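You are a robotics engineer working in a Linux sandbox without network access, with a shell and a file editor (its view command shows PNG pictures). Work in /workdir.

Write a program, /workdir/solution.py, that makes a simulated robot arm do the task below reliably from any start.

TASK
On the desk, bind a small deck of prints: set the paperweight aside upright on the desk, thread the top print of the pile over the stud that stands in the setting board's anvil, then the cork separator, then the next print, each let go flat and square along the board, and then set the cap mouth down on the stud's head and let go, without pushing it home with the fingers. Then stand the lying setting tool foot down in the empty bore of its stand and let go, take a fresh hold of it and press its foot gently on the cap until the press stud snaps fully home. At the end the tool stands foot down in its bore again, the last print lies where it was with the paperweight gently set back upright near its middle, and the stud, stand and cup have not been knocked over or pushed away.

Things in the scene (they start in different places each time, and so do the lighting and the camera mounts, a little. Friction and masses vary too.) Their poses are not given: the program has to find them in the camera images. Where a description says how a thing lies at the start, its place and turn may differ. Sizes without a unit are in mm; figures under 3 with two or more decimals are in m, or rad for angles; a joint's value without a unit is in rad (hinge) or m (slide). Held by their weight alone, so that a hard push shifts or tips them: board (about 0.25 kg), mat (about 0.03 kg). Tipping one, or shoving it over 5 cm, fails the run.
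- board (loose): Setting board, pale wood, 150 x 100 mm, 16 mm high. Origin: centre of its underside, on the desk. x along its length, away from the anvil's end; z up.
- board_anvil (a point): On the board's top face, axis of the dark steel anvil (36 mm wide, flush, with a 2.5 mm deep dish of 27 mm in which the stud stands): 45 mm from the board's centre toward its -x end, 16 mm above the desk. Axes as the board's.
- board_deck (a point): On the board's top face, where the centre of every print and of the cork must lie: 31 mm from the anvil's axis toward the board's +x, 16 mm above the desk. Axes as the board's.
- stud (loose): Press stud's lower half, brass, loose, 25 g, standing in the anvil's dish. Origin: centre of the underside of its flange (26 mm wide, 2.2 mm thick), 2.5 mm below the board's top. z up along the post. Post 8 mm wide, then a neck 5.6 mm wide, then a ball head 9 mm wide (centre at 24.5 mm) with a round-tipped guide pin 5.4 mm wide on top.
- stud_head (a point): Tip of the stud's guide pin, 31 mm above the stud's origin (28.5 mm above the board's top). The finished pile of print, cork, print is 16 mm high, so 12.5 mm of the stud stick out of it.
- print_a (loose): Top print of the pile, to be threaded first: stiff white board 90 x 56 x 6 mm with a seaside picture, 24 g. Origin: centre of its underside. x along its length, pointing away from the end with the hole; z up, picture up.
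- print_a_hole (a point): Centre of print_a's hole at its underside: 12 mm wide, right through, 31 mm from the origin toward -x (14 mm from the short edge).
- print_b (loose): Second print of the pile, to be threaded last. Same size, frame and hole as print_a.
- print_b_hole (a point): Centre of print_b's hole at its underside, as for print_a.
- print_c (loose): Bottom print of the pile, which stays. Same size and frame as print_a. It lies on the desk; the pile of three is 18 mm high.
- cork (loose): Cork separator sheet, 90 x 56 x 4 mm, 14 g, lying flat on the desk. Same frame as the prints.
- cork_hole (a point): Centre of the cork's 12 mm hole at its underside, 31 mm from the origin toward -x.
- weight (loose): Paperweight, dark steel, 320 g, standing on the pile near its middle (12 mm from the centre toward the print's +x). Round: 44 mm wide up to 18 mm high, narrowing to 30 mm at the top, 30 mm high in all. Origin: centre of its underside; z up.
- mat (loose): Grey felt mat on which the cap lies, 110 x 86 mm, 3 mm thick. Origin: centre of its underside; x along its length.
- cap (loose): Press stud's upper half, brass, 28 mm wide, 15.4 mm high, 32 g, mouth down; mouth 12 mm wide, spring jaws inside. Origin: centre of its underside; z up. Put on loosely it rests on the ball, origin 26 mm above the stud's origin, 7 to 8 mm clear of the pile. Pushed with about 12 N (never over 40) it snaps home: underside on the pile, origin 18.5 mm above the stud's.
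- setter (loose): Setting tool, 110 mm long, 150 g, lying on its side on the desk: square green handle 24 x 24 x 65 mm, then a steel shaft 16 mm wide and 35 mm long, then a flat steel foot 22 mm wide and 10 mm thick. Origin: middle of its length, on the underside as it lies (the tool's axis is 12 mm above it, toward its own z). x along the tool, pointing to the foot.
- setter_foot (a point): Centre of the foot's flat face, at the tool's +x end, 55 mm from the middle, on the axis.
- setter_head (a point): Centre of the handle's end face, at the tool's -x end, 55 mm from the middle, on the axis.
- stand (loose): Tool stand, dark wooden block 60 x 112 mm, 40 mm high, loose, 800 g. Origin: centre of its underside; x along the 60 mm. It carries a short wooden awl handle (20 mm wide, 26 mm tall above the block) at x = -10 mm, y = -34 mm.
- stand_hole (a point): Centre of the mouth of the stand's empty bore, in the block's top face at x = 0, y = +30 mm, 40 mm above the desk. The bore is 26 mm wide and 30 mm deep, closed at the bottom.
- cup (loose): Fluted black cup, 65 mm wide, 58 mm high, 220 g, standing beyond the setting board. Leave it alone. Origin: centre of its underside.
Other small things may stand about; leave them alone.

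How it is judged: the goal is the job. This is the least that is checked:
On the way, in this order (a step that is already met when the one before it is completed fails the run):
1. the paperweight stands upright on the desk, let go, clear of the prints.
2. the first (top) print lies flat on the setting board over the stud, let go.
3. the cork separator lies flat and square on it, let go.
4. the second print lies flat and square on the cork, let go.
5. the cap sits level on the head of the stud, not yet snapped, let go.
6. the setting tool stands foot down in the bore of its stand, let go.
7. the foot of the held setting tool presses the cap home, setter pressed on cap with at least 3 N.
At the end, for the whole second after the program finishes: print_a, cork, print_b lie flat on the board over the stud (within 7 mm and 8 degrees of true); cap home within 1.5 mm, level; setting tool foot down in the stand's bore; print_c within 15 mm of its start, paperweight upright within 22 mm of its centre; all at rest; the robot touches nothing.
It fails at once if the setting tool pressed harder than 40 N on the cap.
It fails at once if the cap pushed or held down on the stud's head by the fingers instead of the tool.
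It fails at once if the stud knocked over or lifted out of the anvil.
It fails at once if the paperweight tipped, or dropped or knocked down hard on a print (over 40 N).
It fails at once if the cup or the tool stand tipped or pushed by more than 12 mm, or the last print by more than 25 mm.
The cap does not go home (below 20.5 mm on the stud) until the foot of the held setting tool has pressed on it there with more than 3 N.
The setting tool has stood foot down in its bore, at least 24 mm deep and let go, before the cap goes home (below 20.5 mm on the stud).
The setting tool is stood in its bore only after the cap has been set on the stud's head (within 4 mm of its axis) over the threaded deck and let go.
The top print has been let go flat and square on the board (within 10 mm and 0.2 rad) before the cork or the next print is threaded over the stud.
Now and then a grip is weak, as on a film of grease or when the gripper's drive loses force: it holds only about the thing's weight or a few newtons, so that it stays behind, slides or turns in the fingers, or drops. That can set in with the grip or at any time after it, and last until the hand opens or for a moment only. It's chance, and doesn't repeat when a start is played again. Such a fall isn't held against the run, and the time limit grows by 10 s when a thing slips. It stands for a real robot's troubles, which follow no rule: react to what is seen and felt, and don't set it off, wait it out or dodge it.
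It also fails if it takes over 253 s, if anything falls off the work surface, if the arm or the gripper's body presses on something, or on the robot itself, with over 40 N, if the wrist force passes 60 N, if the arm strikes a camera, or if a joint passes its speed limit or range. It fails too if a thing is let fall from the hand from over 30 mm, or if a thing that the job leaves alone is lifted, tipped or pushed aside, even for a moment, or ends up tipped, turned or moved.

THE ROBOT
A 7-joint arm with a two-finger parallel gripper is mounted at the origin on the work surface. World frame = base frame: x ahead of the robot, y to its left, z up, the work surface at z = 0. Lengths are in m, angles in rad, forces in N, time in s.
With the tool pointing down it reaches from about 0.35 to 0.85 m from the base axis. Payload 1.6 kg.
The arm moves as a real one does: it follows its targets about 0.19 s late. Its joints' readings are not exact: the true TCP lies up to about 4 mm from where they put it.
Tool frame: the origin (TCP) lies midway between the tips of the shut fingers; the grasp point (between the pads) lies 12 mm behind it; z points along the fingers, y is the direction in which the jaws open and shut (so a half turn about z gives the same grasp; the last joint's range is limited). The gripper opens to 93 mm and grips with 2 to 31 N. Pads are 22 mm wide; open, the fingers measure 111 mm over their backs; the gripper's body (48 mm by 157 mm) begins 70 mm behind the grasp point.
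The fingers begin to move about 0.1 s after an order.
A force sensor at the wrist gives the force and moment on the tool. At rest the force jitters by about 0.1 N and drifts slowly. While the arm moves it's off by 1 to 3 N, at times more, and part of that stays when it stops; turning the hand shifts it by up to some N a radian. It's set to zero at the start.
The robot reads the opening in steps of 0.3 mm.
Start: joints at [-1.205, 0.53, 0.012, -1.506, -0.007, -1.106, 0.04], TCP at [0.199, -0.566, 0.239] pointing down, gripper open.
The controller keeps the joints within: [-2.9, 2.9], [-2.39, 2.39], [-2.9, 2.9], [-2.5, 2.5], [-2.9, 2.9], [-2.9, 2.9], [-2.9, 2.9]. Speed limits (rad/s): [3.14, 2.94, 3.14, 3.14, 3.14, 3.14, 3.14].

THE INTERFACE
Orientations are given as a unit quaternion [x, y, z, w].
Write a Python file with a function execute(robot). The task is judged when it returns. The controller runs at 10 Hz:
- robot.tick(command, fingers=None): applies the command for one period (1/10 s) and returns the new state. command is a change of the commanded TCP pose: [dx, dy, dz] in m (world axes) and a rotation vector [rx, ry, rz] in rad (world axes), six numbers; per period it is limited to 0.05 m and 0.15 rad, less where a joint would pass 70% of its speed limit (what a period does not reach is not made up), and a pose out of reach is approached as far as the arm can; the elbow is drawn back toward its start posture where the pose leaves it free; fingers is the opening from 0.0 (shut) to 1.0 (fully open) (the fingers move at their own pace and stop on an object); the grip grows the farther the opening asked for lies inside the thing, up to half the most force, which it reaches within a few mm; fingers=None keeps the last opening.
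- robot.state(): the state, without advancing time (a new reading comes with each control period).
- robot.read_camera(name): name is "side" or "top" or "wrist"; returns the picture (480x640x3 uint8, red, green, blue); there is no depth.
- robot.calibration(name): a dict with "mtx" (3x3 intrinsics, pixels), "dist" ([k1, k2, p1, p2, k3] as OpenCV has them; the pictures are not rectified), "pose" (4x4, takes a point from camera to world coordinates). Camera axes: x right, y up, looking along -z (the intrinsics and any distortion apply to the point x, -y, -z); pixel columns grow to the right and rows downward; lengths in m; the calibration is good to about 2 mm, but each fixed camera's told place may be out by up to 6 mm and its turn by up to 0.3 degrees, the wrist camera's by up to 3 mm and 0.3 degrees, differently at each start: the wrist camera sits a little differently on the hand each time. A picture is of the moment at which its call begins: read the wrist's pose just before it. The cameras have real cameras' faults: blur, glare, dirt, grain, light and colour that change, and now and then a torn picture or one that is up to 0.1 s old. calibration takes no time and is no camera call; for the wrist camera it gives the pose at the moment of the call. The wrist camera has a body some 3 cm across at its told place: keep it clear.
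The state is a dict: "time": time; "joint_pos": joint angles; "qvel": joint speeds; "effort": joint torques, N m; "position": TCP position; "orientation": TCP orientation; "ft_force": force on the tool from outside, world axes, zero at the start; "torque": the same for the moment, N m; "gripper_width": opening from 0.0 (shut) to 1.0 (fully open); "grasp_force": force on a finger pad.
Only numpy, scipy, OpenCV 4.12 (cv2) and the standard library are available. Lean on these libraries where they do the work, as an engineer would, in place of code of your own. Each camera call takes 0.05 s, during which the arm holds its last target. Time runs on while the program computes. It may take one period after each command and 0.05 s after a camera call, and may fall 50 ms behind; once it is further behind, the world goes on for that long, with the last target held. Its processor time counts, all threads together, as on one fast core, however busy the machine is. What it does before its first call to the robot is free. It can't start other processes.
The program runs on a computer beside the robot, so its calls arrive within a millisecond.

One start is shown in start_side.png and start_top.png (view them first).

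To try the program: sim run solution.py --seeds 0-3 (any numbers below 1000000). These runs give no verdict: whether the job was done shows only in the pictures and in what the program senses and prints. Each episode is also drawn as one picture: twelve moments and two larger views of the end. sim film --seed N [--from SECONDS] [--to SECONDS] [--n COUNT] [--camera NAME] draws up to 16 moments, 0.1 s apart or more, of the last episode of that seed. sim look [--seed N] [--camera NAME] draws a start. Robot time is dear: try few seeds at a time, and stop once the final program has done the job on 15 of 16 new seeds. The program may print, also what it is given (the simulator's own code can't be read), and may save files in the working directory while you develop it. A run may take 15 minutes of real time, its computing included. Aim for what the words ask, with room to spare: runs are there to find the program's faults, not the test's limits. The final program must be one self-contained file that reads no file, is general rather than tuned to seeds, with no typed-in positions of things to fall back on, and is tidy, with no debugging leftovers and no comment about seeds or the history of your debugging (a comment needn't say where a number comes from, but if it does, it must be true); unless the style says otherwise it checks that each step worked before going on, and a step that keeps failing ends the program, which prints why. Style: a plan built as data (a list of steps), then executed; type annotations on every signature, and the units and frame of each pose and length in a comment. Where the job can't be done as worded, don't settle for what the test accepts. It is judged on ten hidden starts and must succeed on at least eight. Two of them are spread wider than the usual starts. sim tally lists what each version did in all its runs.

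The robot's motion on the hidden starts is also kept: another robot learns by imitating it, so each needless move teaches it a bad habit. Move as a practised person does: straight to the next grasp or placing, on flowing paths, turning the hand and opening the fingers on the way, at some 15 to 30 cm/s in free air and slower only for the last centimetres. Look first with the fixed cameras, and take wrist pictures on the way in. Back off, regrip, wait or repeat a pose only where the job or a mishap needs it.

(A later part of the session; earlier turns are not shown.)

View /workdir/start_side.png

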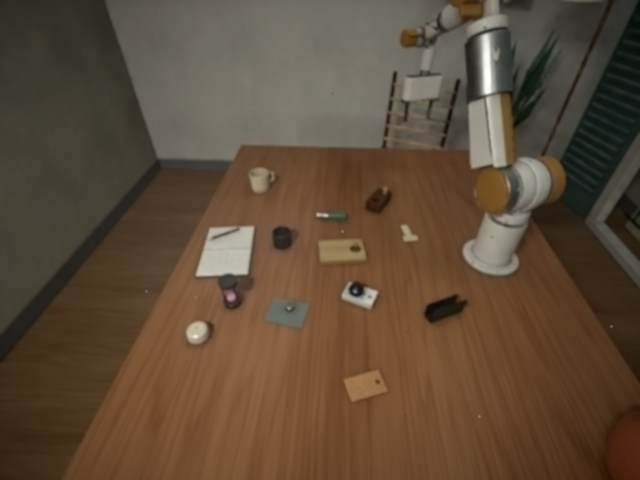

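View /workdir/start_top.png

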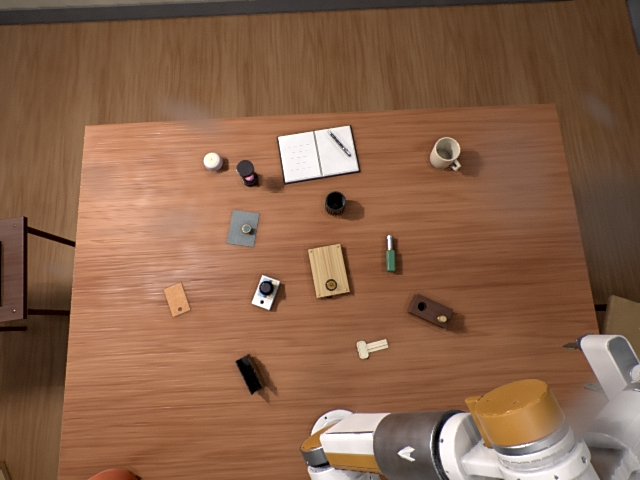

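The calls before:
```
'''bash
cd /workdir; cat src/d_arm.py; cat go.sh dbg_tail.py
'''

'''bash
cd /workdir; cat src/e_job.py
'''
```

```text
# ---------------------------------------------------------------------------- the arm

PERIOD = 0.1       # s
CRUISE = 0.26      # m/s, in free air
BRISK = 0.15       # m/s, just above things
GENTLE = 0.04      # m/s, over the last centimetre
CREEP = 0.005      # m/s, when feeling for contact
TURN_RATE = 0.9    # rad/s
STIFFNESS = 6000   # N/m, of the hand's position control
DOWN = pose(roll=np.pi)  # the tool frame with fingers down and the camera toward +x
BLEND = signal.windows.hann(7)[1:-1] / 3  # rounds a path's corners and ends over half a second


class Slipped(Mishap):
    """The thing has left the fingers."""


@dataclass(frozen=True)
class Leg:
    """A straight piece of a path."""
    goal: Array                   # pose of the TCP
    speed: float = CRUISE         # m/s
    opening: float | None = None  # m, ordered as the leg begins
    check: Callable[[], None] | None = None  # run in passing as the leg begins


def coordinates(hand: Array) -> Array:
    """A TCP pose as x, y, z (m), yaw, pitch, roll (rad), with the yaw within the last joint's turn."""
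    angles = Rotation.from_matrix((hand @ DOWN)[:3, :3]).as_euler("ZYX")
    bearing = np.arctan2(hand[1, 3], hand[0, 3])
    return np.r_[hand[:3, 3], bearing + wrap(angles[0] - bearing), angles[1:]]


class Arm:
    """Flowing moves, grips and pictures, on top of the robot's 10 Hz interface."""

    def __init__(self, robot: Any) -> None:
        self.robot = robot
        self.state = robot.state()
        self.targets = [coordinates(self.hand)] * 5  # the latest targets, as coordinates()
        self.forces = [self.force] * 5  # N, world: the latest readings
        self.speed = 0.0               # m/s, of the TCP
        self.order = FULL_OPENING      # m, opening asked for
        self.gripped: float | None = None  # m, opening on the thing in the hand
        self.lenses: dict[str, tuple[Array, Array]] = {}  # each camera's undistortion maps
        self.mount = np.eye(4)         # pose of the wrist camera, tool frame

    @property
    def hand(self) -> Array:
        """Pose of the TCP by the joints' readings."""
        return nudge(np.r_[self.state["position"], Rotation.from_quat(self.state["orientation"]).as_rotvec()])

    @property
    def target(self) -> Array:
        """Pose to which the TCP was last sent."""
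        return pose(*self.targets[-1]) @ DOWN

    @property
    def force(self) -> Array:
        """Force on the hand (N, world)."""
        return np.array(self.state["ft_force"])

    @property
    def opening(self) -> float:
        """Gap between the pads (m)."""
        return self.state["gripper_width"] * FULL_OPENING

    def tick(self, target: Array) -> None:
        """Go toward `target` (as coordinates()) for one period."""
        before, last = self.state, self.targets[-1]
        turn = Rotation.from_euler("ZYX", target[3:]) * Rotation.from_euler("ZYX", last[3:]).inv()
        self.state = self.robot.tick(np.r_[target[:3] - last[:3], turn.as_rotvec()], self.order / FULL_OPENING)
        self.speed = float(np.linalg.norm(np.subtract(self.state["position"], before["position"]))
                           / (self.state["time"] - before["time"]))
        self.targets, self.forces = self.targets[1:] + [target], self.forces[1:] + [self.force]
        if self.gripped is not None and self.opening < self.gripped - 0.004:
            raise Slipped("the thing has slipped out of the fingers")

    def follow(self, legs: Sequence[Leg], stop: Callable[[], bool]) -> bool:
        """Run through the legs without halting at their corners. True if `stop` cut the path short."""
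        corners = np.array([self.targets[-1]] + [coordinates(leg.goal) for leg in legs])
        spans = np.diff(corners, axis=0)
        times = np.r_[0, np.cumsum(np.maximum(np.linalg.norm(spans[:, :3], axis=1) / [leg.speed for leg in legs],
                                              np.linalg.norm(spans[:, 3:], axis=1) / TURN_RATE) + 1e-6)]
        clock = np.arange(2 - len(BLEND), np.ceil(times[-1] / PERIOD) + len(BLEND)) * PERIOD
        path = np.column_stack([np.convolve(np.interp(clock, times, axis), BLEND, "valid") for axis in corners.T])
        coming = list(zip(times, legs))
        for moment, target in zip(clock[len(BLEND) // 2:], path):
            while coming and moment >= coming[0][0]:
                leg = coming.pop(0)[1]
                self.order = leg.opening or self.order
                if leg.check:
                    leg.check()
            self.tick(target)
            if stop():
                return True
        return False

    def hold_at(self, z: float) -> None:
        """Stop going up or down, at the height `z` (m, world)."""
        self.tick(np.r_[self.targets[-1][:2], z, self.targets[-1][3:]])

    def move(self, *legs: Leg) -> None:
        """Move through free air; give up if the hand meets something."""
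        rest = np.median(self.forces, axis=0)
        if self.follow(legs, lambda: bool(np.linalg.norm(self.force - rest) > 25)):
            raise Mishap("the hand met something in its way")

    def settle(self) -> None:
        """Let the hand come to rest at its target, making up what a joint's speed limit cut from the moves."""
        for count in range(30):
            goal, here = self.targets[-1], coordinates(self.hand)
            miss = np.abs(here - goal)
            if self.speed < 0.008 and miss[:3].max() < 0.002 and miss[3:].max() < 0.01:
                return
            if count % 10 == 5 and self.speed < 0.004:
                self.targets[-1] = here
                self.move(Leg(pose(*goal) @ DOWN, BRISK))
            self.tick(goal)
        raise Mishap("the arm can't reach its target")

    def lower(self, way: Sequence[Leg], goal: Array, beyond: float = 0.0, margin: float = 0.002) -> float | None:
        """Go by `way` to `margin` (m) above the TCP pose `goal`, then creep to `beyond` (m) below it.

        Stops at the first contact and gives its height over the goal (m), or None if there was none.
        """
        floor = goal[2, 3] - beyond
        felt: list[float] = []  # N, upward force since the hand began to sink
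        touched = False

        def arrived() -> bool:
            nonlocal touched
            if self.targets[-1][2] < self.targets[-2][2] - 1e-5:
                felt.append(self.force[2])
            if len(felt) > 2:
                touched = felt[-1] - np.median(felt[-9:-1]) > (1.5 if self.speed < 0.015 else 4.5)
            return touched or (len(felt) > 2 and self.hand[2, 3] < floor + 0.0002 + self.speed * PERIOD / 2)

        self.follow([*way, Leg(raised(goal, margin), GENTLE), Leg(raised(goal, -beyond - 0.003), CREEP)], arrived)
        height = self.hand[2, 3]
        if not touched:
            self.hold_at(floor)
            return None
        # Fingers that open or close while they press on something drag it along.
        self.hold_at(height + 0.0008)
        for _ in range(5):
            if self.force[2] - np.median(felt[-9:-1]) < 3:
                break
            self.hold_at(self.targets[-1][2] + 0.0003)
        return float(height - goal[2, 3])

    def halt(self) -> None:
        """Stop where the hand is."""
        self.gripped = None
        self.tick(coordinates(self.hand))

    def work_fingers(self, opening: float) -> None:
        """Order an opening (m) and wait until the fingers have stopped."""
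        self.order = opening
        for count in range(20):
            before = self.opening
            self.tick(self.targets[-1])
            if count >= 2 and abs(self.opening - before) < 0.0005:
                return

    def grip(self, width: float) -> None:
        """Close on a thing `width` (m) wide and check that it is between the pads."""
        self.work_fingers(width - 0.012)
        if abs(self.opening - width) > 0.003:
            raise Mishap(f"the fingers closed to {self.opening * 1000:.0f} mm, not {width * 1000:.0f} mm")
        if self.state["grasp_force"] < 3:
            raise Mishap("the grip has no force")
        self.gripped = self.opening

    def let_go(self, gap: float = 0.010) -> None:
        """Open the fingers by `gap` (m)."""
        self.gripped = None
        self.work_fingers(min(self.opening + gap, FULL_OPENING))

    def picture(self, name: str, count: int = 1) -> View:
        """The mean of `count` RGB pictures from a camera at its told pose."""
        calibration = self.robot.calibration(name)
        matrix = np.array(calibration["mtx"])
        image = np.mean([self.robot.read_camera(name) for _ in range(count)], axis=0, dtype=np.float32)
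        if name not in self.lenses:
            self.lenses[name] = cv2.initUndistortRectifyMap(matrix, np.array(calibration["dist"]), None, matrix,
                                                            image.shape[1::-1], cv2.CV_16SC2)
        image = cv2.remap(image, *self.lenses[name], cv2.INTER_LINEAR, borderMode=cv2.BORDER_REPLICATE)
        return View(image, matrix, np.array(calibration["pose"]))

    def calibrate_mount(self) -> None:
        """Find how the wrist camera sits on the hand from where it sees the finger pads."""
        view = self.picture("wrist", 2)
        seen = fit(view, pads(self.opening), self.hand, Doubt((0.003, 0.003, 0.003, 0.001, 0.001, 0.003), 0.005))
        if seen.support < 0.45:
            raise Mishap("the wrist camera does not show the finger pads")
        self.mount = np.linalg.inv(seen.pose) @ view.camera

    def wrist_view(self) -> View:
        """A wrist picture, from the camera's true pose on the hand and with the fingers masked."""
        self.state = self.robot.state()
        hand = self.hand
        view = replace(self.picture("wrist"), camera=hand @ self.mount)
        return view.hiding([carry(hand, finger) for finger in fingers(self.opening)])


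#!/bin/bash
cd /workdir; cat src/*.py > solution.py; d=dbg${N:-}.py; (cat solution.py dbg_tail.py; echo "_VERB=${V:-1}"; echo "_FAULT=${F:-dict()}") > $d
sim run $d --seeds $1 | python3 ren.py

import pickle as _pk, time as _tm, traceback as _tb, inspect as _ins
_L={'ticks':[],'fits':[],'ev':[],'raw':[]}; _now=[0]
class _Rec:
    def __init__(s,r): s.r=r
    def __getattr__(s,n): return getattr(s.r,n)
    def tick(s,c,f=None):
        st=s.r.tick(c,f); _now[0]=st['time']; _L['ticks'].append((np.array(c),f,st)); return st
    def read_camera(s,n):
        im=s.r.read_camera(n); _L['raw'].append((n,_now[0],im)); return im
_fit=fit
def fit(view,shape,guess,doubt,*a,**k):
    r=_fit(view,shape,guess,doubt,*a,**k)
    name=next((n for n,v in globals().items() if v is shape and n.isupper()),'other')
    d=np.linalg.inv(guess)@r.pose
    _L['fits'].append((_now[0],name,len(_L['raw'])-1,view.matrix,view.camera,view.hidden,(shape.solids,shape.marks,shape.blinds),guess,(doubt.spread,doubt.reach,doubt.turn),r.pose,r.support))
    _L['ev'].append((_now[0],'fit %-7s sup %.2f at %s d %s rot %s'%(name,r.support,(r.pose[:3,3]*1e3).round(1),(d[:3,3]*1e3).round(1),np.degrees(Rotation.from_matrix(d[:3,:3]).as_rotvec()).round(1))))
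    return r
def _wrap(cls,n,fmt):
    f=getattr(cls,n)
    def g(s,*a,**k):
        try: r=f(s,*a,**k)
        except Mishap as e:
            _L['ev'].append((_now[0],f'{n} raised {e!r}')); raise
        _L['ev'].append((_now[0],fmt(s,r,a))); return r
    setattr(cls,n,g)
_wrap(Arm,'lower',lambda s,r,a:'lower -> %s  F %s off %s'%(None if r is None else round(r*1e3,2),np.round([f[2] for f in s.forces],1),((s.hand-a[1])[:3,3]*1e3).round(1)))
_wrap(Arm,'grip',lambda s,r,a:'grip %.1f mm %.1f N z %.1f'%(s.opening*1e3,s.state['grasp_force'],s.hand[2,3]*1e3))
_wrap(Job,'check_hold',lambda s,r,a:'   in hand %s'%(s.in_hand[:3,3]*1e3).round(1))
_wrap(Arm,'let_go',lambda s,r,a:'let go')
_ex=execute
def execute(robot):
    np.set_printoptions(suppress=True,linewidth=200)
    try: _ex(_Rec(robot))
    except Exception: print(_tb.format_exc()[-700:])
    if _VERB:
        for t,e in _L['ev']: print('%6.1f'%t,e)
    f=f'/workdir/data/r_{_tm.time_ns()}.pkl'; _pk.dump(_L,open(f,'wb')); print('FILE',f)

_J=[None];_cnt={};_act=[None]
_take=Job.take
def take(s,name):
    _take(s,name); key=name+('2' if name=='setter' and s.arm.hand[2,3]>.05 or name=='paperweight' and s.deck else '')
    _cnt[key]=_cnt.get(key,0)+1;_J[0]=s
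    _act[0]=(_FAULT[key],_now[0],s.arm.opening) if key in _FAULT and _cnt[key]==1 else None
Job.take=take
_t=_Rec.tick
def tick(s,c,f=None):
    if _act[0]:
        (extra,delay,dur),t0,w=_act[0]
        if f*.093>w: _act[0]=None
        elif t0+delay<=_now[0]<t0+delay+dur: f=(w+extra*1e-3)/.093
    return _t(s,c,f)
_Rec.tick=tick
```

```text
# ---------------------------------------------------------------------------- the job

@dataclass(frozen=True)
class Thing:
    """Something that the wrist camera is to find."""
    shape: Shape
    height: float        # m, as it lies at the start
    width: float = 0.0   # m, between the pads
    round: bool = False  # round things show no heading, and are too small to show their distance
    support: float = 0.5  # share of its outline that must show for it to count as found


THINGS = {
    "paperweight": Thing(WEIGHT, 0.030, 0.044, round=True, support=0.35),
    "top print": Thing(PRINT, PRINT_THICK, 0.056),
    "next print": Thing(PRINT, PRINT_THICK, 0.056),
    "last print": Thing(PRINT, PRINT_THICK, 0.056),
    "cork": Thing(CORK, CORK_THICK, 0.056),
    "cap": Thing(CAP, CAP_HIGH, 0.0278, round=True),
    "setter": Thing(SETTER, 0.024, 0.024),
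    "board": Thing(BOARD, BOARD_TOP),
    "stand": Thing(STAND, 0.040),
    "mat": Thing(MAT, MAT_THICK),
}
PILE = ("last print", "next print", "top print")  # from the desk up

SURVEYED = Doubt((0.02, 0.02, 0.004, 0.002, 0.002, 0.2), reach=0.018, turn=0.14)  # by the fixed cameras
ON_DESK = replace(SURVEYED, spread=(0.02, 0.02, 0.0003, 0.002, 0.002, 0.2))  # and at the desk's known height
ROUND = Doubt((0.02, 0.02, 0.0002, 0.002, 0.002, 0.001), reach=0.018)
KNOWN = Doubt((0.001, 0.001, 0.0002, 0.001, 0.001, 0.01))  # seen or felt before at the same place
FIRM = Doubt((2e-5, 0.0007, 2e-5, 0.0005, 0.0005, 0.01))  # in the fingers as it was taken
SHIFTED = Doubt((0.005, 0.0007, 0.003, 0.005, 0.1, 0.01))  # slid or turned between the pads
FALLEN = Doubt((0.02, 0.02, 0.008, 0.15, 0.15, 0.2), reach=0.006, turn=0.07)  # may lean on something
UPRIGHT = Doubt((0.001, 0.003, 0.003, 0.05, 0.02, 0.02), reach=0.004)  # the setter, standing in its bore

CLEARANCE = 0.016    # m, between hand or load and whatever it passes over
GAP = 0.006          # m, between each open pad and the thing
SETTER_TILT = 0.44   # rad: the hand leans this far to take the lying setter, and its body clears the awl
TIP_CORNER = 0.0088  # m, from the TCP to a fingertip's corners, along the tool's x
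PRESS_FORCE = 18.0   # N, well over the force at which the cap snaps
MOST_FORCE = 27.0    # N, at which pressing is given up


def tilt(frame: Array) -> float:
    """Angle between the frame's z axis and the upright (rad)."""
    return float(np.arccos(np.clip(frame[2, 2], -1, 1)))


def levelled(frame: Array, yaw: float | None = None) -> Array:
    """The pose without its tilt, turned to `yaw` (rad, world) if that is given."""
    return pose(*frame[:3, 3], yaw=heading(frame) if yaw is None else yaw)


class Job:
    """The skills that the plan calls on, and what is known of the desk."""

    def __init__(self, robot: Any) -> None:
        self.arm = Arm(robot)
        self.start = self.arm.hand
        self.at: dict[str, Array] = {}  # latest pose of each thing that is not in the hand
        self.desk = 0.0                 # m, the desk's height by the arm's readings
        self.deck: list[str] = []       # the sheets threaded so far
        self.strays: set[str] = set()   # things that a mishap has left at an unknown place
        self.held: str | None = None
        self.in_hand = np.eye(4)        # pose of the held thing, tool frame
        self.taken_at = np.eye(4)       # pose of the TCP when it was taken

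    # ---- knowing where things are

    def body(self, name: str) -> list[Array]:
        """The convex parts of a thing (m, world)."""
        frame = self.arm.hand @ self.in_hand if name == self.held else self.at[name]
        return [carry(frame, part) for part in THINGS[name].shape.body]

    def deck_top(self) -> float:
        """Height of what has been threaded so far (m, board frame)."""
        return BOARD_TOP + sum(THINGS[name].height for name in self.deck)

    def on_stud(self, z: float) -> Array:
        """Pose on the stud's axis at the height `z` (m, board frame), with the board's axes."""
        return self.at["board"] @ pose(x=ANVIL_X, z=z)

    def under(self, name: str, frame: Array) -> str | None:
        """The highest thing on which `name` would lie at the pose `frame`, or None for the bare desk."""
        def beneath(other: str) -> bool:
            corners = np.float32(np.vstack(self.body(other))[:, :2])
            return cv2.pointPolygonTest(cv2.convexHull(corners), tuple(frame[:2, 3]), False) > 0

        bases = [other for other in (*PILE, "cork", "board", "stand", "mat") if other != name and beneath(other)]
        return max(bases, key=lambda other: self.at[other][2, 3] + THINGS[other].height, default=None)

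    def grounded(self, name: str, frame: Array) -> Array:
        """The pose `frame`, at the height of whatever is under it."""
        base = self.under(name, frame)
        return at_height(frame, self.at[base][2, 3] + THINGS[base].height if base else self.desk)

    def find(self, name: str, guess: Array, doubt: Doubt, view: View, behind: Sequence[str] = ()) -> Array:
        """Fit a thing's pose in a wrist view, partly `behind` others; a bad picture is taken again."""
        covers = [part for other in behind for part in self.body(other)]
        for _ in range(3):
            seen = fit(view.hiding(covers), THINGS[name].shape, guess, doubt)
            if seen.support > THINGS[name].support:
                return seen.pose
            view = self.arm.wrist_view()
        raise Mishap(f"the {name} is not where it should be")

    def locate(self, name: str, hover: Array, opening: float) -> Array:
        """Go to look at a thing from the TCP pose `hover` (its own frame), opening to `opening` (m)."""
        thing = THINGS[name]
        view = self.look_from(levelled(self.at[name]) @ hover, opening)
        if thing.round or tilt(self.at[name]) > 0.05:
            doubt = ROUND if thing.round else FALLEN
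        else:
            doubt = SURVEYED if name in PILE else ON_DESK
        try:
            self.at[name] = self.find(name, self.at[name], doubt, view)
        except Mishap:
            self.strays.add(name)
            raise
        return self.at[name]

    def seek(self, name: str) -> None:
        """If a mishap has moved the thing, search for it from high above the place where it was lost."""
        if name not in self.strays:
            return
        thing, lost = THINGS[name], levelled(self.at[name])
        view = self.look_from(at_height(lost, 0.16) @ pose(x=-0.015) @ DOWN, FULL_OPENING)
        wide = replace(ROUND if thing.round else FALLEN, reach=0.075, turn=0 if thing.round else 0.7)
        others = [other for other in (*PILE, "cork") if other != name and not thing.round]
        for _ in range(3):
            seen = max((fit(view, thing.shape, at_height(lost, self.desk + z), wide, (12, 8, 5, 3))
                        for z in (0.0, 0.014, 0.028)), key=lambda trial: trial.support)
            mistaken = [other for other in others if apart(self.at[other], seen.pose) < 0.005
                        and seen.pose[2, 3] + thing.height < self.at[other][2, 3] + THINGS[other].height + 0.0025]
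            if not mistaken:
                break
            view = view.hiding(self.body(mistaken[0]))
        if mistaken or seen.support < 0.5:
            raise Mishap(f"the {name} can't be found")
        found = seen.pose if tilt(seen.pose) > 0.08 else levelled(seen.pose)
        if name == "cap" and apart(found, self.on_stud(0)) < 0.008:
            found = self.find(name, self.on_stud(CAP_LOOSE), ROUND, view)
        elif thing.round:
            found = self.find(name, self.grounded(name, found), ROUND, view)
        self.at[name] = found
        self.strays.remove(name)

    def check_hold(self, view: View | None = None) -> None:
        """Check how the held thing sits in the fingers, and follow it if it has slid or turned."""
        thing = THINGS[self.held]
        for _ in range(2):
            view = view or self.arm.wrist_view()
            hand = view.camera @ np.linalg.inv(self.arm.mount)
            # A round thing may roll a little between the pads.
            firm = replace(FIRM, spread=(0.001, *FIRM.spread[1:])) if thing.round else FIRM
            seen = fit(view, thing.shape, hand @ self.in_hand, firm)
            support = seen.support
            if support < 0.6:
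                loose = fit(view, thing.shape, hand @ self.in_hand, SHIFTED, (12, 8, 5, 3))
                corners = np.vstack(thing.shape.body)
                moved = np.abs(carry(loose.pose, corners) - carry(seen.pose, corners)).max()
                if moved > 0.003 and loose.support > support + 0.15:
                    seen = loose
                support = max(support, loose.support)
            if support > 0.5:
                self.in_hand = np.linalg.inv(hand) @ seen.pose
                return
            view = None
        raise Mishap(f"the {self.held} has slid or turned in the fingers")

    # ---- moving

    def hand_for(self, frame: Array) -> Array:
        """The TCP pose that puts the held thing at the pose `frame`."""
        return frame @ np.linalg.inv(self.in_hand)

    def safe_height(self, start: Array, goal: Array) -> float:
        """Lowest z (m, world) at which hand and load pass over everything between two TCP poses."""
        tall = [(self.at["cup"], 0.035, 0.058), (self.at["stand"], 0.064, 0.066),  # place, radius, top (m)
                (self.on_stud(0), 0.015, STUD_TIP if "cap" in self.waiting() else CAP_LOOSE + CAP_HIGH),
                (self.at["paperweight"], 0.022, self.at["paperweight"][2, 3] - self.desk + 0.03)]
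        if self.held != "setter" and "setter" not in self.waiting():
            tall.append((self.at["stand"] @ BORE, 0.017, 0.12))
        line = np.linspace(start[:2, 3], goal[:2, 3], 50)
        tops = [top for place, radius, top in tall
                if np.linalg.norm(line - place[:2, 3], axis=1).min() < radius + 0.07]
        load = self.arm.hand[2, 3] - np.vstack(self.body(self.held))[:, 2].min() if self.held else 0.0
        return self.desk + max(tops + [0.034]) + CLEARANCE + max(load, 0.0)

    def waiting(self) -> set[str]:
        """Which of the cap and the setter have not been put in their places yet."""
        places = {"cap": self.on_stud(0), "setter": self.at["stand"] @ BORE}
        return {name for name, place in places.items() if apart(self.at[name], place) > 0.02}

    def way_to(self, goal: Array, opening: float | None = None) -> list[Leg]:
        """Legs up, across and down to the TCP pose `goal`, opening to `opening` (m) once clear."""
        start = self.arm.target
        height = self.safe_height(start, goal)
        above_start, above_goal = (at_height(end, max(height, end[2, 3])) for end in (start, goal))
        if not self.held:
            return [Leg(above_start, BRISK), Leg(above_goal, opening=opening), Leg(goal, BRISK)]
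        # Halfway, a load that has slipped can still be kept from striking what it is carried to.
        halfway = pose(*(coordinates(above_start) + coordinates(above_goal)) / 2) @ DOWN
        return [Leg(above_start, BRISK), Leg(halfway), Leg(above_goal, check=self.check_hold), Leg(goal, BRISK)]

    def look_from(self, goal: Array, opening: float | None = None) -> View:
        """Go to the TCP pose `goal`, opening to `opening` (m) on the way, and take a wrist picture."""
        self.arm.move(*self.way_to(goal, opening))
        self.arm.settle()
        return self.arm.wrist_view()

    def reach_down(self, name: str, grasp: Array, rise: float, feel: bool) -> None:
        """Come down round a thing until the TCP is `rise` (m) above `grasp`, and grip it.

        At the TCP pose `grasp` the fingertips are level with the thing's underside. With `feel` they
        touch what it lies on first, which tells its height better than the picture.
        """
        thing = THINGS[name]
        way = [Leg(raised(grasp, thing.height + 0.014), BRISK), Leg(raised(grasp, 0.009), 0.1)]
        if feel:
            contact = self.arm.lower(way, grasp, beyond=0.005, margin=0.0025)
        else:
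            contact = self.arm.lower(way, raised(grasp, rise), margin=0.001)
            contact = None if contact is None else contact + rise
        if contact is not None:
            if contact > min(0.006, thing.height - 0.0005):
                raise Mishap(f"the fingers came down on something before they were round the {name}")
            self.at[name] = raised(self.at[name], contact)
            self.arm.hold_at(grasp[2, 3] + contact + rise)
        self.take(name)

    def take(self, name: str) -> None:
        """Grip the thing between the fingers."""
        self.strays.add(name)
        self.arm.grip(THINGS[name].width)
        self.strays.remove(name)
        self.held, self.taken_at = name, self.arm.hand
        self.in_hand = np.linalg.inv(self.arm.hand) @ self.at[name]

    def release(self, gap: float = GAP) -> View:
        """Let go, each pad backing off by `gap` (m), and take a wrist picture of the result."""
        name, self.held = self.held, None
        self.at[name] = self.arm.hand @ self.in_hand
        self.arm.let_go(2 * gap)
        return self.arm.wrist_view()

    def confirm(self, name: str, goal: Array, tolerance: float, view: View) -> None:
        """Check that a thing just let go lies within `tolerance` (m) of the pose `goal`, and square."""
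        self.strays.add(name)
        self.at[name] = self.find(name, goal, replace(KNOWN, reach=0.005), view)
        miss = np.linalg.inv(goal) @ self.at[name]
        if np.linalg.norm(miss[:2, 3]) > tolerance or abs(heading(miss)) > 0.07:
            raise Mishap(f"the {name} does not lie true")
        self.strays.remove(name)

    def recover(self) -> None:
        """After a mishap, get the hand empty and clear, and note what may have moved."""
        arm, name = self.arm, self.held
        grip = arm.gripped
        arm.halt()
        if name and arm.opening > grip - 0.004:
            arm.gripped = grip
            try:
                way = [replace(leg, check=None) for leg in self.way_to(raised(self.taken_at, 0.04))]
                arm.lower(way, self.taken_at, beyond=0.004)
            except Slipped:
                arm.halt()
        if name:
            self.at[name], self.held = arm.hand @ self.in_hand, None
            self.strays.add(name)
        if name or arm.order < arm.opening - 0.002:
            arm.let_go(2 * GAP)
        if arm.hand[2, 3] < 0.15:
            arm.move(Leg(raised(arm.target, 0.05), BRISK))

    # ---- the plan's skills

    def survey_desk(self) -> None:
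        """Calibrate the wrist camera and place everything roughly with the fixed cameras."""
        self.arm.calibrate_mount()
        top = self.arm.picture("top", 2)
        found = survey(top, self.arm.picture("side", 2))
        self.at = dict(found, parking=parking_place(top, found), cap=raised(found["cap"], MAT_THICK))
        self.note_pile(raised(found["pile"], 2 * PRINT_THICK))

    def note_pile(self, top: Array) -> None:
        """Place the prints and the paperweight from the top print's pose."""
        for depth, name in enumerate(reversed(PILE)):
            self.at[name] = raised(top, -depth * PRINT_THICK)
        self.at["paperweight"] = top @ pose(x=0.012, z=PRINT_THICK)
        rise, self.desk = self.at["last print"][2, 3] - self.desk, self.at["last print"][2, 3]
        for name in ("board", "cork", "mat", "cap", "setter", "stand", "parking"):
            self.at[name] = raised(self.at[name], rise)

    def park_weight(self) -> None:
        """Take the paperweight off the pile and stand it on the desk."""
        if "paperweight" in self.strays:
            self.seek("paperweight")
        else:
            view = self.look_from(self.at["top print"] @ pose(x=-0.025, z=0.07) @ DOWN, 0.06)
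            self.note_pile(self.find("top print", self.at["top print"], SURVEYED, view))
            self.at["paperweight"] = self.find("paperweight", self.at["paperweight"], ROUND, view)
        self.shift_weight(self.at["parking"])

    def return_weight(self) -> None:
        """Set the paperweight back on the last print and withdraw."""
        self.seek("paperweight")
        self.shift_weight(self.at["last print"] @ pose(x=0.004, z=PRINT_THICK))
        self.arm.move(Leg(raised(self.arm.target, 0.07), BRISK))

    def shift_weight(self, goal: Array) -> None:
        """Carry the paperweight, low over the pile, to the pose `goal` and set it down gently."""
        start = levelled(self.at["paperweight"])
        grasp = start @ pose(z=0.004) @ DOWN
        way = self.way_to(raised(grasp, 0.04), 0.06)
        if self.arm.lower([*way, Leg(raised(grasp, 0.008), BRISK)], grasp, margin=0.0) is not None:
            self.strays.add("paperweight")
            raise Mishap("the fingers came down on the paperweight")
        self.take("paperweight")
        goal = levelled(goal, heading(start))
        height = max(start[2, 3], goal[2, 3]) + 0.016
        way = [Leg(self.hand_for(at_height(start, height)), 0.06), Leg(self.hand_for(at_height(goal, height)), BRISK),
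               Leg(self.hand_for(raised(goal, 0.008)), 0.08)]
        contact = self.arm.lower(way, self.hand_for(goal), beyond=0.006)
        self.confirm("paperweight", goal, 0.008, self.release(0.008))

    def thread(self, name: str) -> None:
        """Take a sheet by its long edges and lay it over the stud, square along the board."""
        thing = THINGS[name]
        self.seek(name)
        # With the camera straight over the sheet, none of its side faces blurs its outline.
        lying = self.locate(name, pose(x=-0.035, z=thing.height + 0.055) @ DOWN, thing.width + 2 * GAP)
        if apart(lying @ pose(x=HOLE_X), self.on_stud(0)) < 0.004 and tilt(lying) < 0.05:
            threaded = lying[2, 3] < self.on_stud(self.deck_top())[2, 3] + 0.004
        else:
            threaded = False
        alone = self.under(name, lying) in (None, "board", "mat") and tilt(lying) < 0.05
        self.reach_down(name, lying @ pose(x=-0.008) @ DOWN, 0.0012 if alone else 0.0023, feel=alone)

        def over_stud(z: float) -> Array:
            return self.on_stud(z) @ pose(x=-HOLE_X)

        level = self.deck_top()
        if threaded:
            way = [Leg(self.hand_for(over_stud(level + 0.003)), GENTLE)]
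        else:
            # The first time, the hand looks from farther along the board, so as to see its far end.
            first = not self.deck
            hover = over_stud(STUD_TIP + CLEARANCE + 0.003) @ pose(x=0.024 * first)
            view = self.look_from(self.hand_for(hover))
            self.check_hold(view)
            self.at["board"] = self.find("board", self.at["board"], ON_DESK if first else KNOWN, view,
                                         behind=[name, *self.deck])
            way = [Leg(self.hand_for(over_stud(STUD_TIP + 0.008)), 0.08),
                   Leg(self.hand_for(over_stud(STUD_TIP + 0.002)), 0.025),
                   Leg(self.hand_for(over_stud(STUD_TIP - 0.008)), 0.035)]
        contact = self.arm.lower(way, self.hand_for(over_stud(level)), beyond=0.005, margin=0.003)
        if contact is not None and contact > 0.006:
            raise Mishap(f"the {name} did not pass over the stud")
        if contact is not None and abs(contact) < 0.003:
            self.at["board"] = raised(self.at["board"], contact / 2)
        self.confirm(name, over_stud(level), 0.004, self.release())
        self.deck.append(name)

    def set_cap(self) -> None:
        """Take the cap and let it go a hair's breadth above its seat on the stud's head."""
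        opening = THINGS["cap"].width + 2 * GAP
        hover = pose(x=-0.02, z=0.065) @ DOWN
        yaw = heading(self.at["board"])
        if "cap" in self.strays:
            self.seek("cap")
            cap = self.locate("cap", hover, opening)
        else:
            view = self.look_from(levelled(self.at["cap"], yaw) @ hover, opening)
            self.at["mat"] = self.find("mat", self.at["mat"], ON_DESK, view)
            self.strays.add("cap")
            guess = at_height(levelled(self.at["cap"], yaw), self.at["mat"][2, 3] + MAT_THICK)
            cap = self.at["cap"] = self.find("cap", guess, ROUND, view)
        self.reach_down("cap", cap @ DOWN, 0.0012, feel="cap" in self.waiting())
        view = self.look_from(self.hand_for(self.on_stud(STUD_TIP + CLEARANCE)))
        self.check_hold(view)
        self.at["board"] = self.find("board", self.at["board"], KNOWN, view, behind=["cap", *self.deck])
        seat = self.hand_for(self.on_stud(CAP_LOOSE + 0.001))
        contact = self.arm.lower([Leg(raised(seat, 0.009), GENTLE), Leg(raised(seat, 0.004), 0.02)], seat, margin=0.004)
        if contact is not None and contact > 0.002:
            raise Mishap("the cap did not pass over the guide pin")
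        self.confirm("cap", self.on_stud(CAP_LOOSE), 0.003, self.release())

    def stand_setter(self) -> None:
        """Take the lying setter with a leaning hand, swing it foot down and stand it in the bore."""
        if "setter" in self.strays and self.seek_setter():
            return
        grasp = pose(x=-0.025, z=TIP_CORNER * np.sin(SETTER_TILT), pitch=-SETTER_TILT) @ DOWN  # setter frame
        self.at["setter"] = self.grounded("setter", self.at["setter"])
        lying = self.locate("setter", pose(x=-0.005, z=0.07) @ grasp, 0.024 + 2 * GAP + 0.002)
        lying = self.at["setter"] = self.grounded("setter", lying)
        self.reach_down("setter", lying @ grasp, 0.0015, feel=True)
        # It lay tipped over the handle's front edge onto its foot, which is slimmer than the handle.
        self.in_hand = self.in_hand @ pose(x=0.01, pitch=0.025) @ pose(x=-0.01)
        yaw = self.standing_yaw(heading(lying))
        # The stand shows best before the swing is finished, while the camera still looks down on it.
        glimpse = self.over_bore(yaw, 0.025, 0.036, lean=0.5)
        clear = at_height(self.arm.target, self.desk + 0.095)
        self.arm.move(Leg(clear, 0.2), Leg(glimpse, check=self.check_hold))
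        self.arm.settle()
        self.put_in_bore(yaw, self.arm.wrist_view())

    def standing_yaw(self, wanted: float) -> float:
        """The heading (rad, world) nearest `wanted` from which the nearly level hand can serve the bore."""
        bore = (self.at["stand"] @ BORE)[:2, 3]  # m, world
        yaws = np.arctan2(bore[1], bore[0]) + np.radians(np.arange(-80, 81, 5))
        back = np.c_[np.cos(yaws), np.sin(yaws)]
        wrist_reach = np.linalg.norm(bore + 0.29 * back, axis=1)
        camera_room = np.min([np.linalg.norm(bore + 0.155 * back - place[:2, 3], axis=1)
                              for place in (self.at["cup"], self.on_stud(0))], axis=0)
        cost = abs(yaws - wanted) + 30 * (wrist_reach - 0.78).clip(0) + 50 * (0.09 - camera_room).clip(0)
        return float(yaws[cost.argmin()])

    def over_bore(self, yaw: float, x: float, z: float, lean: float = 0.0, y: float = 0.0) -> Array:
        """TCP pose with the setter's foot at x, y, z (m, from the bore's mouth, turned to `yaw`).

        The tool leans by `lean` (rad) toward -x.
        """
        foot = levelled(self.at["stand"] @ BORE, yaw) @ pose(x, y, z, pitch=-lean)
        return self.hand_for(foot @ np.linalg.inv(FOOT))

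    def put_in_bore(self, yaw: float, view: View) -> None:
        """Stand the held setter in the bore that `view` shows, turned to `yaw` (rad, world), and let go."""
        self.check_hold(view)
        self.at["stand"] = self.find("stand", self.at["stand"], ON_DESK, view, behind=["setter"])
        # If the foot lands on the rim, the tries lie mostly along x, in which the camera judges worst.
        for x, y in ((0, 0), (0.003, 0), (-0.003, 0), (0.006, 0), (-0.006, 0), (0, 0.003), (0, -0.003)):
            way = [Leg(self.over_bore(yaw, x, 0.008, y=y), 0.1), Leg(self.over_bore(yaw, x, -0.004, y=y), 0.018)]
            contact = self.arm.lower(way, self.over_bore(yaw, x, -BORE_DEEP, y=y), beyond=0.008, margin=0.003)
            if contact is None or contact < 0.012:
                break
            self.arm.move(Leg(raised(self.arm.target, 0.004), GENTLE))
        else:
            raise Mishap("the setter does not go into the bore")
        self.release(0.011)

    def seek_setter(self) -> bool:
        """Find the setter after a mishap. True if it stands in its bore."""
        bore = self.at["stand"] @ BORE
        if apart(self.at["setter"], bore) < 0.06:
            foot = self.at["setter"] @ FOOT
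            standing = levelled(raised(bore, -BORE_DEEP), heading(foot)) @ np.linalg.inv(FOOT)
            view = self.look_from(standing @ FOOT @ pose(z=0.135) @ DOWN, 0.046)
            seen = fit(view, SETTER, standing, replace(UPRIGHT, reach=0.008))
            if seen.support > 0.55:
                self.at["setter"] = seen.pose
                self.strays.remove("setter")
                return True
        self.arm.move(Leg(at_height(self.arm.target, 0.17)), Leg(self.start))
        self.arm.settle()
        around = np.hypot(PLAN_X, PLAN_Y) < 0.85
        self.at["setter"] = spot([self.arm.picture("top", 2)], PATTERNS["setter"], around,
                                 np.radians(np.arange(-180, 180, 7.5)))
        self.strays.remove("setter")
        return False

    def press_cap(self) -> None:
        """Take the standing setter from above, press the cap home with it and put it back."""
        if "setter" in self.strays and not self.seek_setter():
            self.stand_setter()
        self.retake_setter()
        yaw = heading(self.at["setter"] @ FOOT)
        if "cap" not in self.deck:
            self.snap_cap(yaw)
        self.put_in_bore(yaw, self.look_from(self.over_bore(yaw, 0, 0.026 + CLEARANCE)))
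        self.check_standing(self.arm.wrist_view())

    def check_standing(self, view: View) -> Array:
        """Pose of the foot of the setter that stands in its bore, as `view` shows it."""
        foot = self.at["setter"] @ FOOT
        guess = at_height(levelled(foot), (self.at["stand"] @ BORE)[2, 3] - BORE_DEEP)
        self.strays.add("setter")
        self.at["setter"] = self.find("setter", guess @ np.linalg.inv(FOOT), UPRIGHT, view)
        self.strays.remove("setter")
        return self.at["setter"] @ FOOT

    def retake_setter(self) -> None:
        """Swing the open hand upright round the standing setter's handle, and grip it."""
        hold = pose(z=0.08) @ DOWN  # pose of the TCP, foot frame
        self.arm.move(Leg(levelled(self.at["setter"] @ FOOT) @ hold, BRISK, opening=0.046))
        self.arm.settle()
        grasp = self.check_standing(self.arm.wrist_view()) @ hold
        if apart(grasp, self.arm.hand) > 0.0015:
            self.arm.move(Leg(grasp, GENTLE))
        self.take("setter")

    def snap_cap(self, yaw: float) -> None:
        """Press the held setter's foot, turned to `yaw` (rad, world), on the cap until it is home."""
        def foot_on(z: float) -> Array:
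            return self.hand_for(levelled(self.on_stud(z + CAP_HIGH), yaw) @ np.linalg.inv(FOOT))

        arm = self.arm
        view = self.look_from(foot_on(CAP_LOOSE + CLEARANCE))
        self.check_hold(view)
        self.at["board"] = self.find("board", self.at["board"], KNOWN, view, behind=["setter", *self.deck])
        rest = np.median(arm.forces, axis=0)[2]  # N
        arm.lower([], foot_on(CAP_LOOSE), beyond=0.001, margin=0.003)
        home = foot_on(CAP_HOME)[2, 3]  # m, world z of the TCP
        for _ in range(60):
            push, left = arm.force[2] - rest, arm.hand[2, 3] - home
            if push > PRESS_FORCE and left < 0.003:
                arm.hold_at(arm.hand[2, 3] + 0.0005)
                self.deck.append("cap")
                return
            if push > MOST_FORCE or left < -0.006:
                break
            arm.hold_at(arm.targets[-1][2] - (0.001 if push < 9 else 0.0003))
        raise Mishap("the cap did not snap home" if left > 0 else "the setter slid up between the fingers")


# ---------------------------------------------------------------------------- the plan

@dataclass(frozen=True)
class Step:
    """One step of the job. Its skill checks the result and raises a Mishap if it is not right."""
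    purpose: str
    skill: Callable[..., None]
    arguments: tuple[str, ...] = ()


PLAN = [
    Step("survey the desk", Job.survey_desk),
    Step("set the paperweight aside", Job.park_weight),
    Step("thread the top print", Job.thread, ("top print",)),
    Step("thread the cork", Job.thread, ("cork",)),
    Step("thread the next print", Job.thread, ("next print",)),
    Step("set the cap on the stud", Job.set_cap),
    Step("stand the setting tool in its bore", Job.stand_setter),
    Step("press the cap home and put the tool back", Job.press_cap),
    Step("set the paperweight back", Job.return_weight),
]
TRIES = 4


def execute(robot: Any) -> None:
    """Carry out the plan; a step that fails every try ends the program."""
    cv2.setNumThreads(1)
    job = Job(robot)
    for step in PLAN:
        for attempt in range(TRIES):
            try:
                if attempt:
                    job.recover()
                step.skill(job, *step.arguments)
                break
            except Mishap as mishap:
                print(f"{job.arm.state['time']:.1f} s, {step.purpose}: {mishap}")
        else:
            print(f"Stopped: could not {step.purpose} in {TRIES} tries.")
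            return
    print(f"Done in {job.arm.state['time']:.1f} s.")
```

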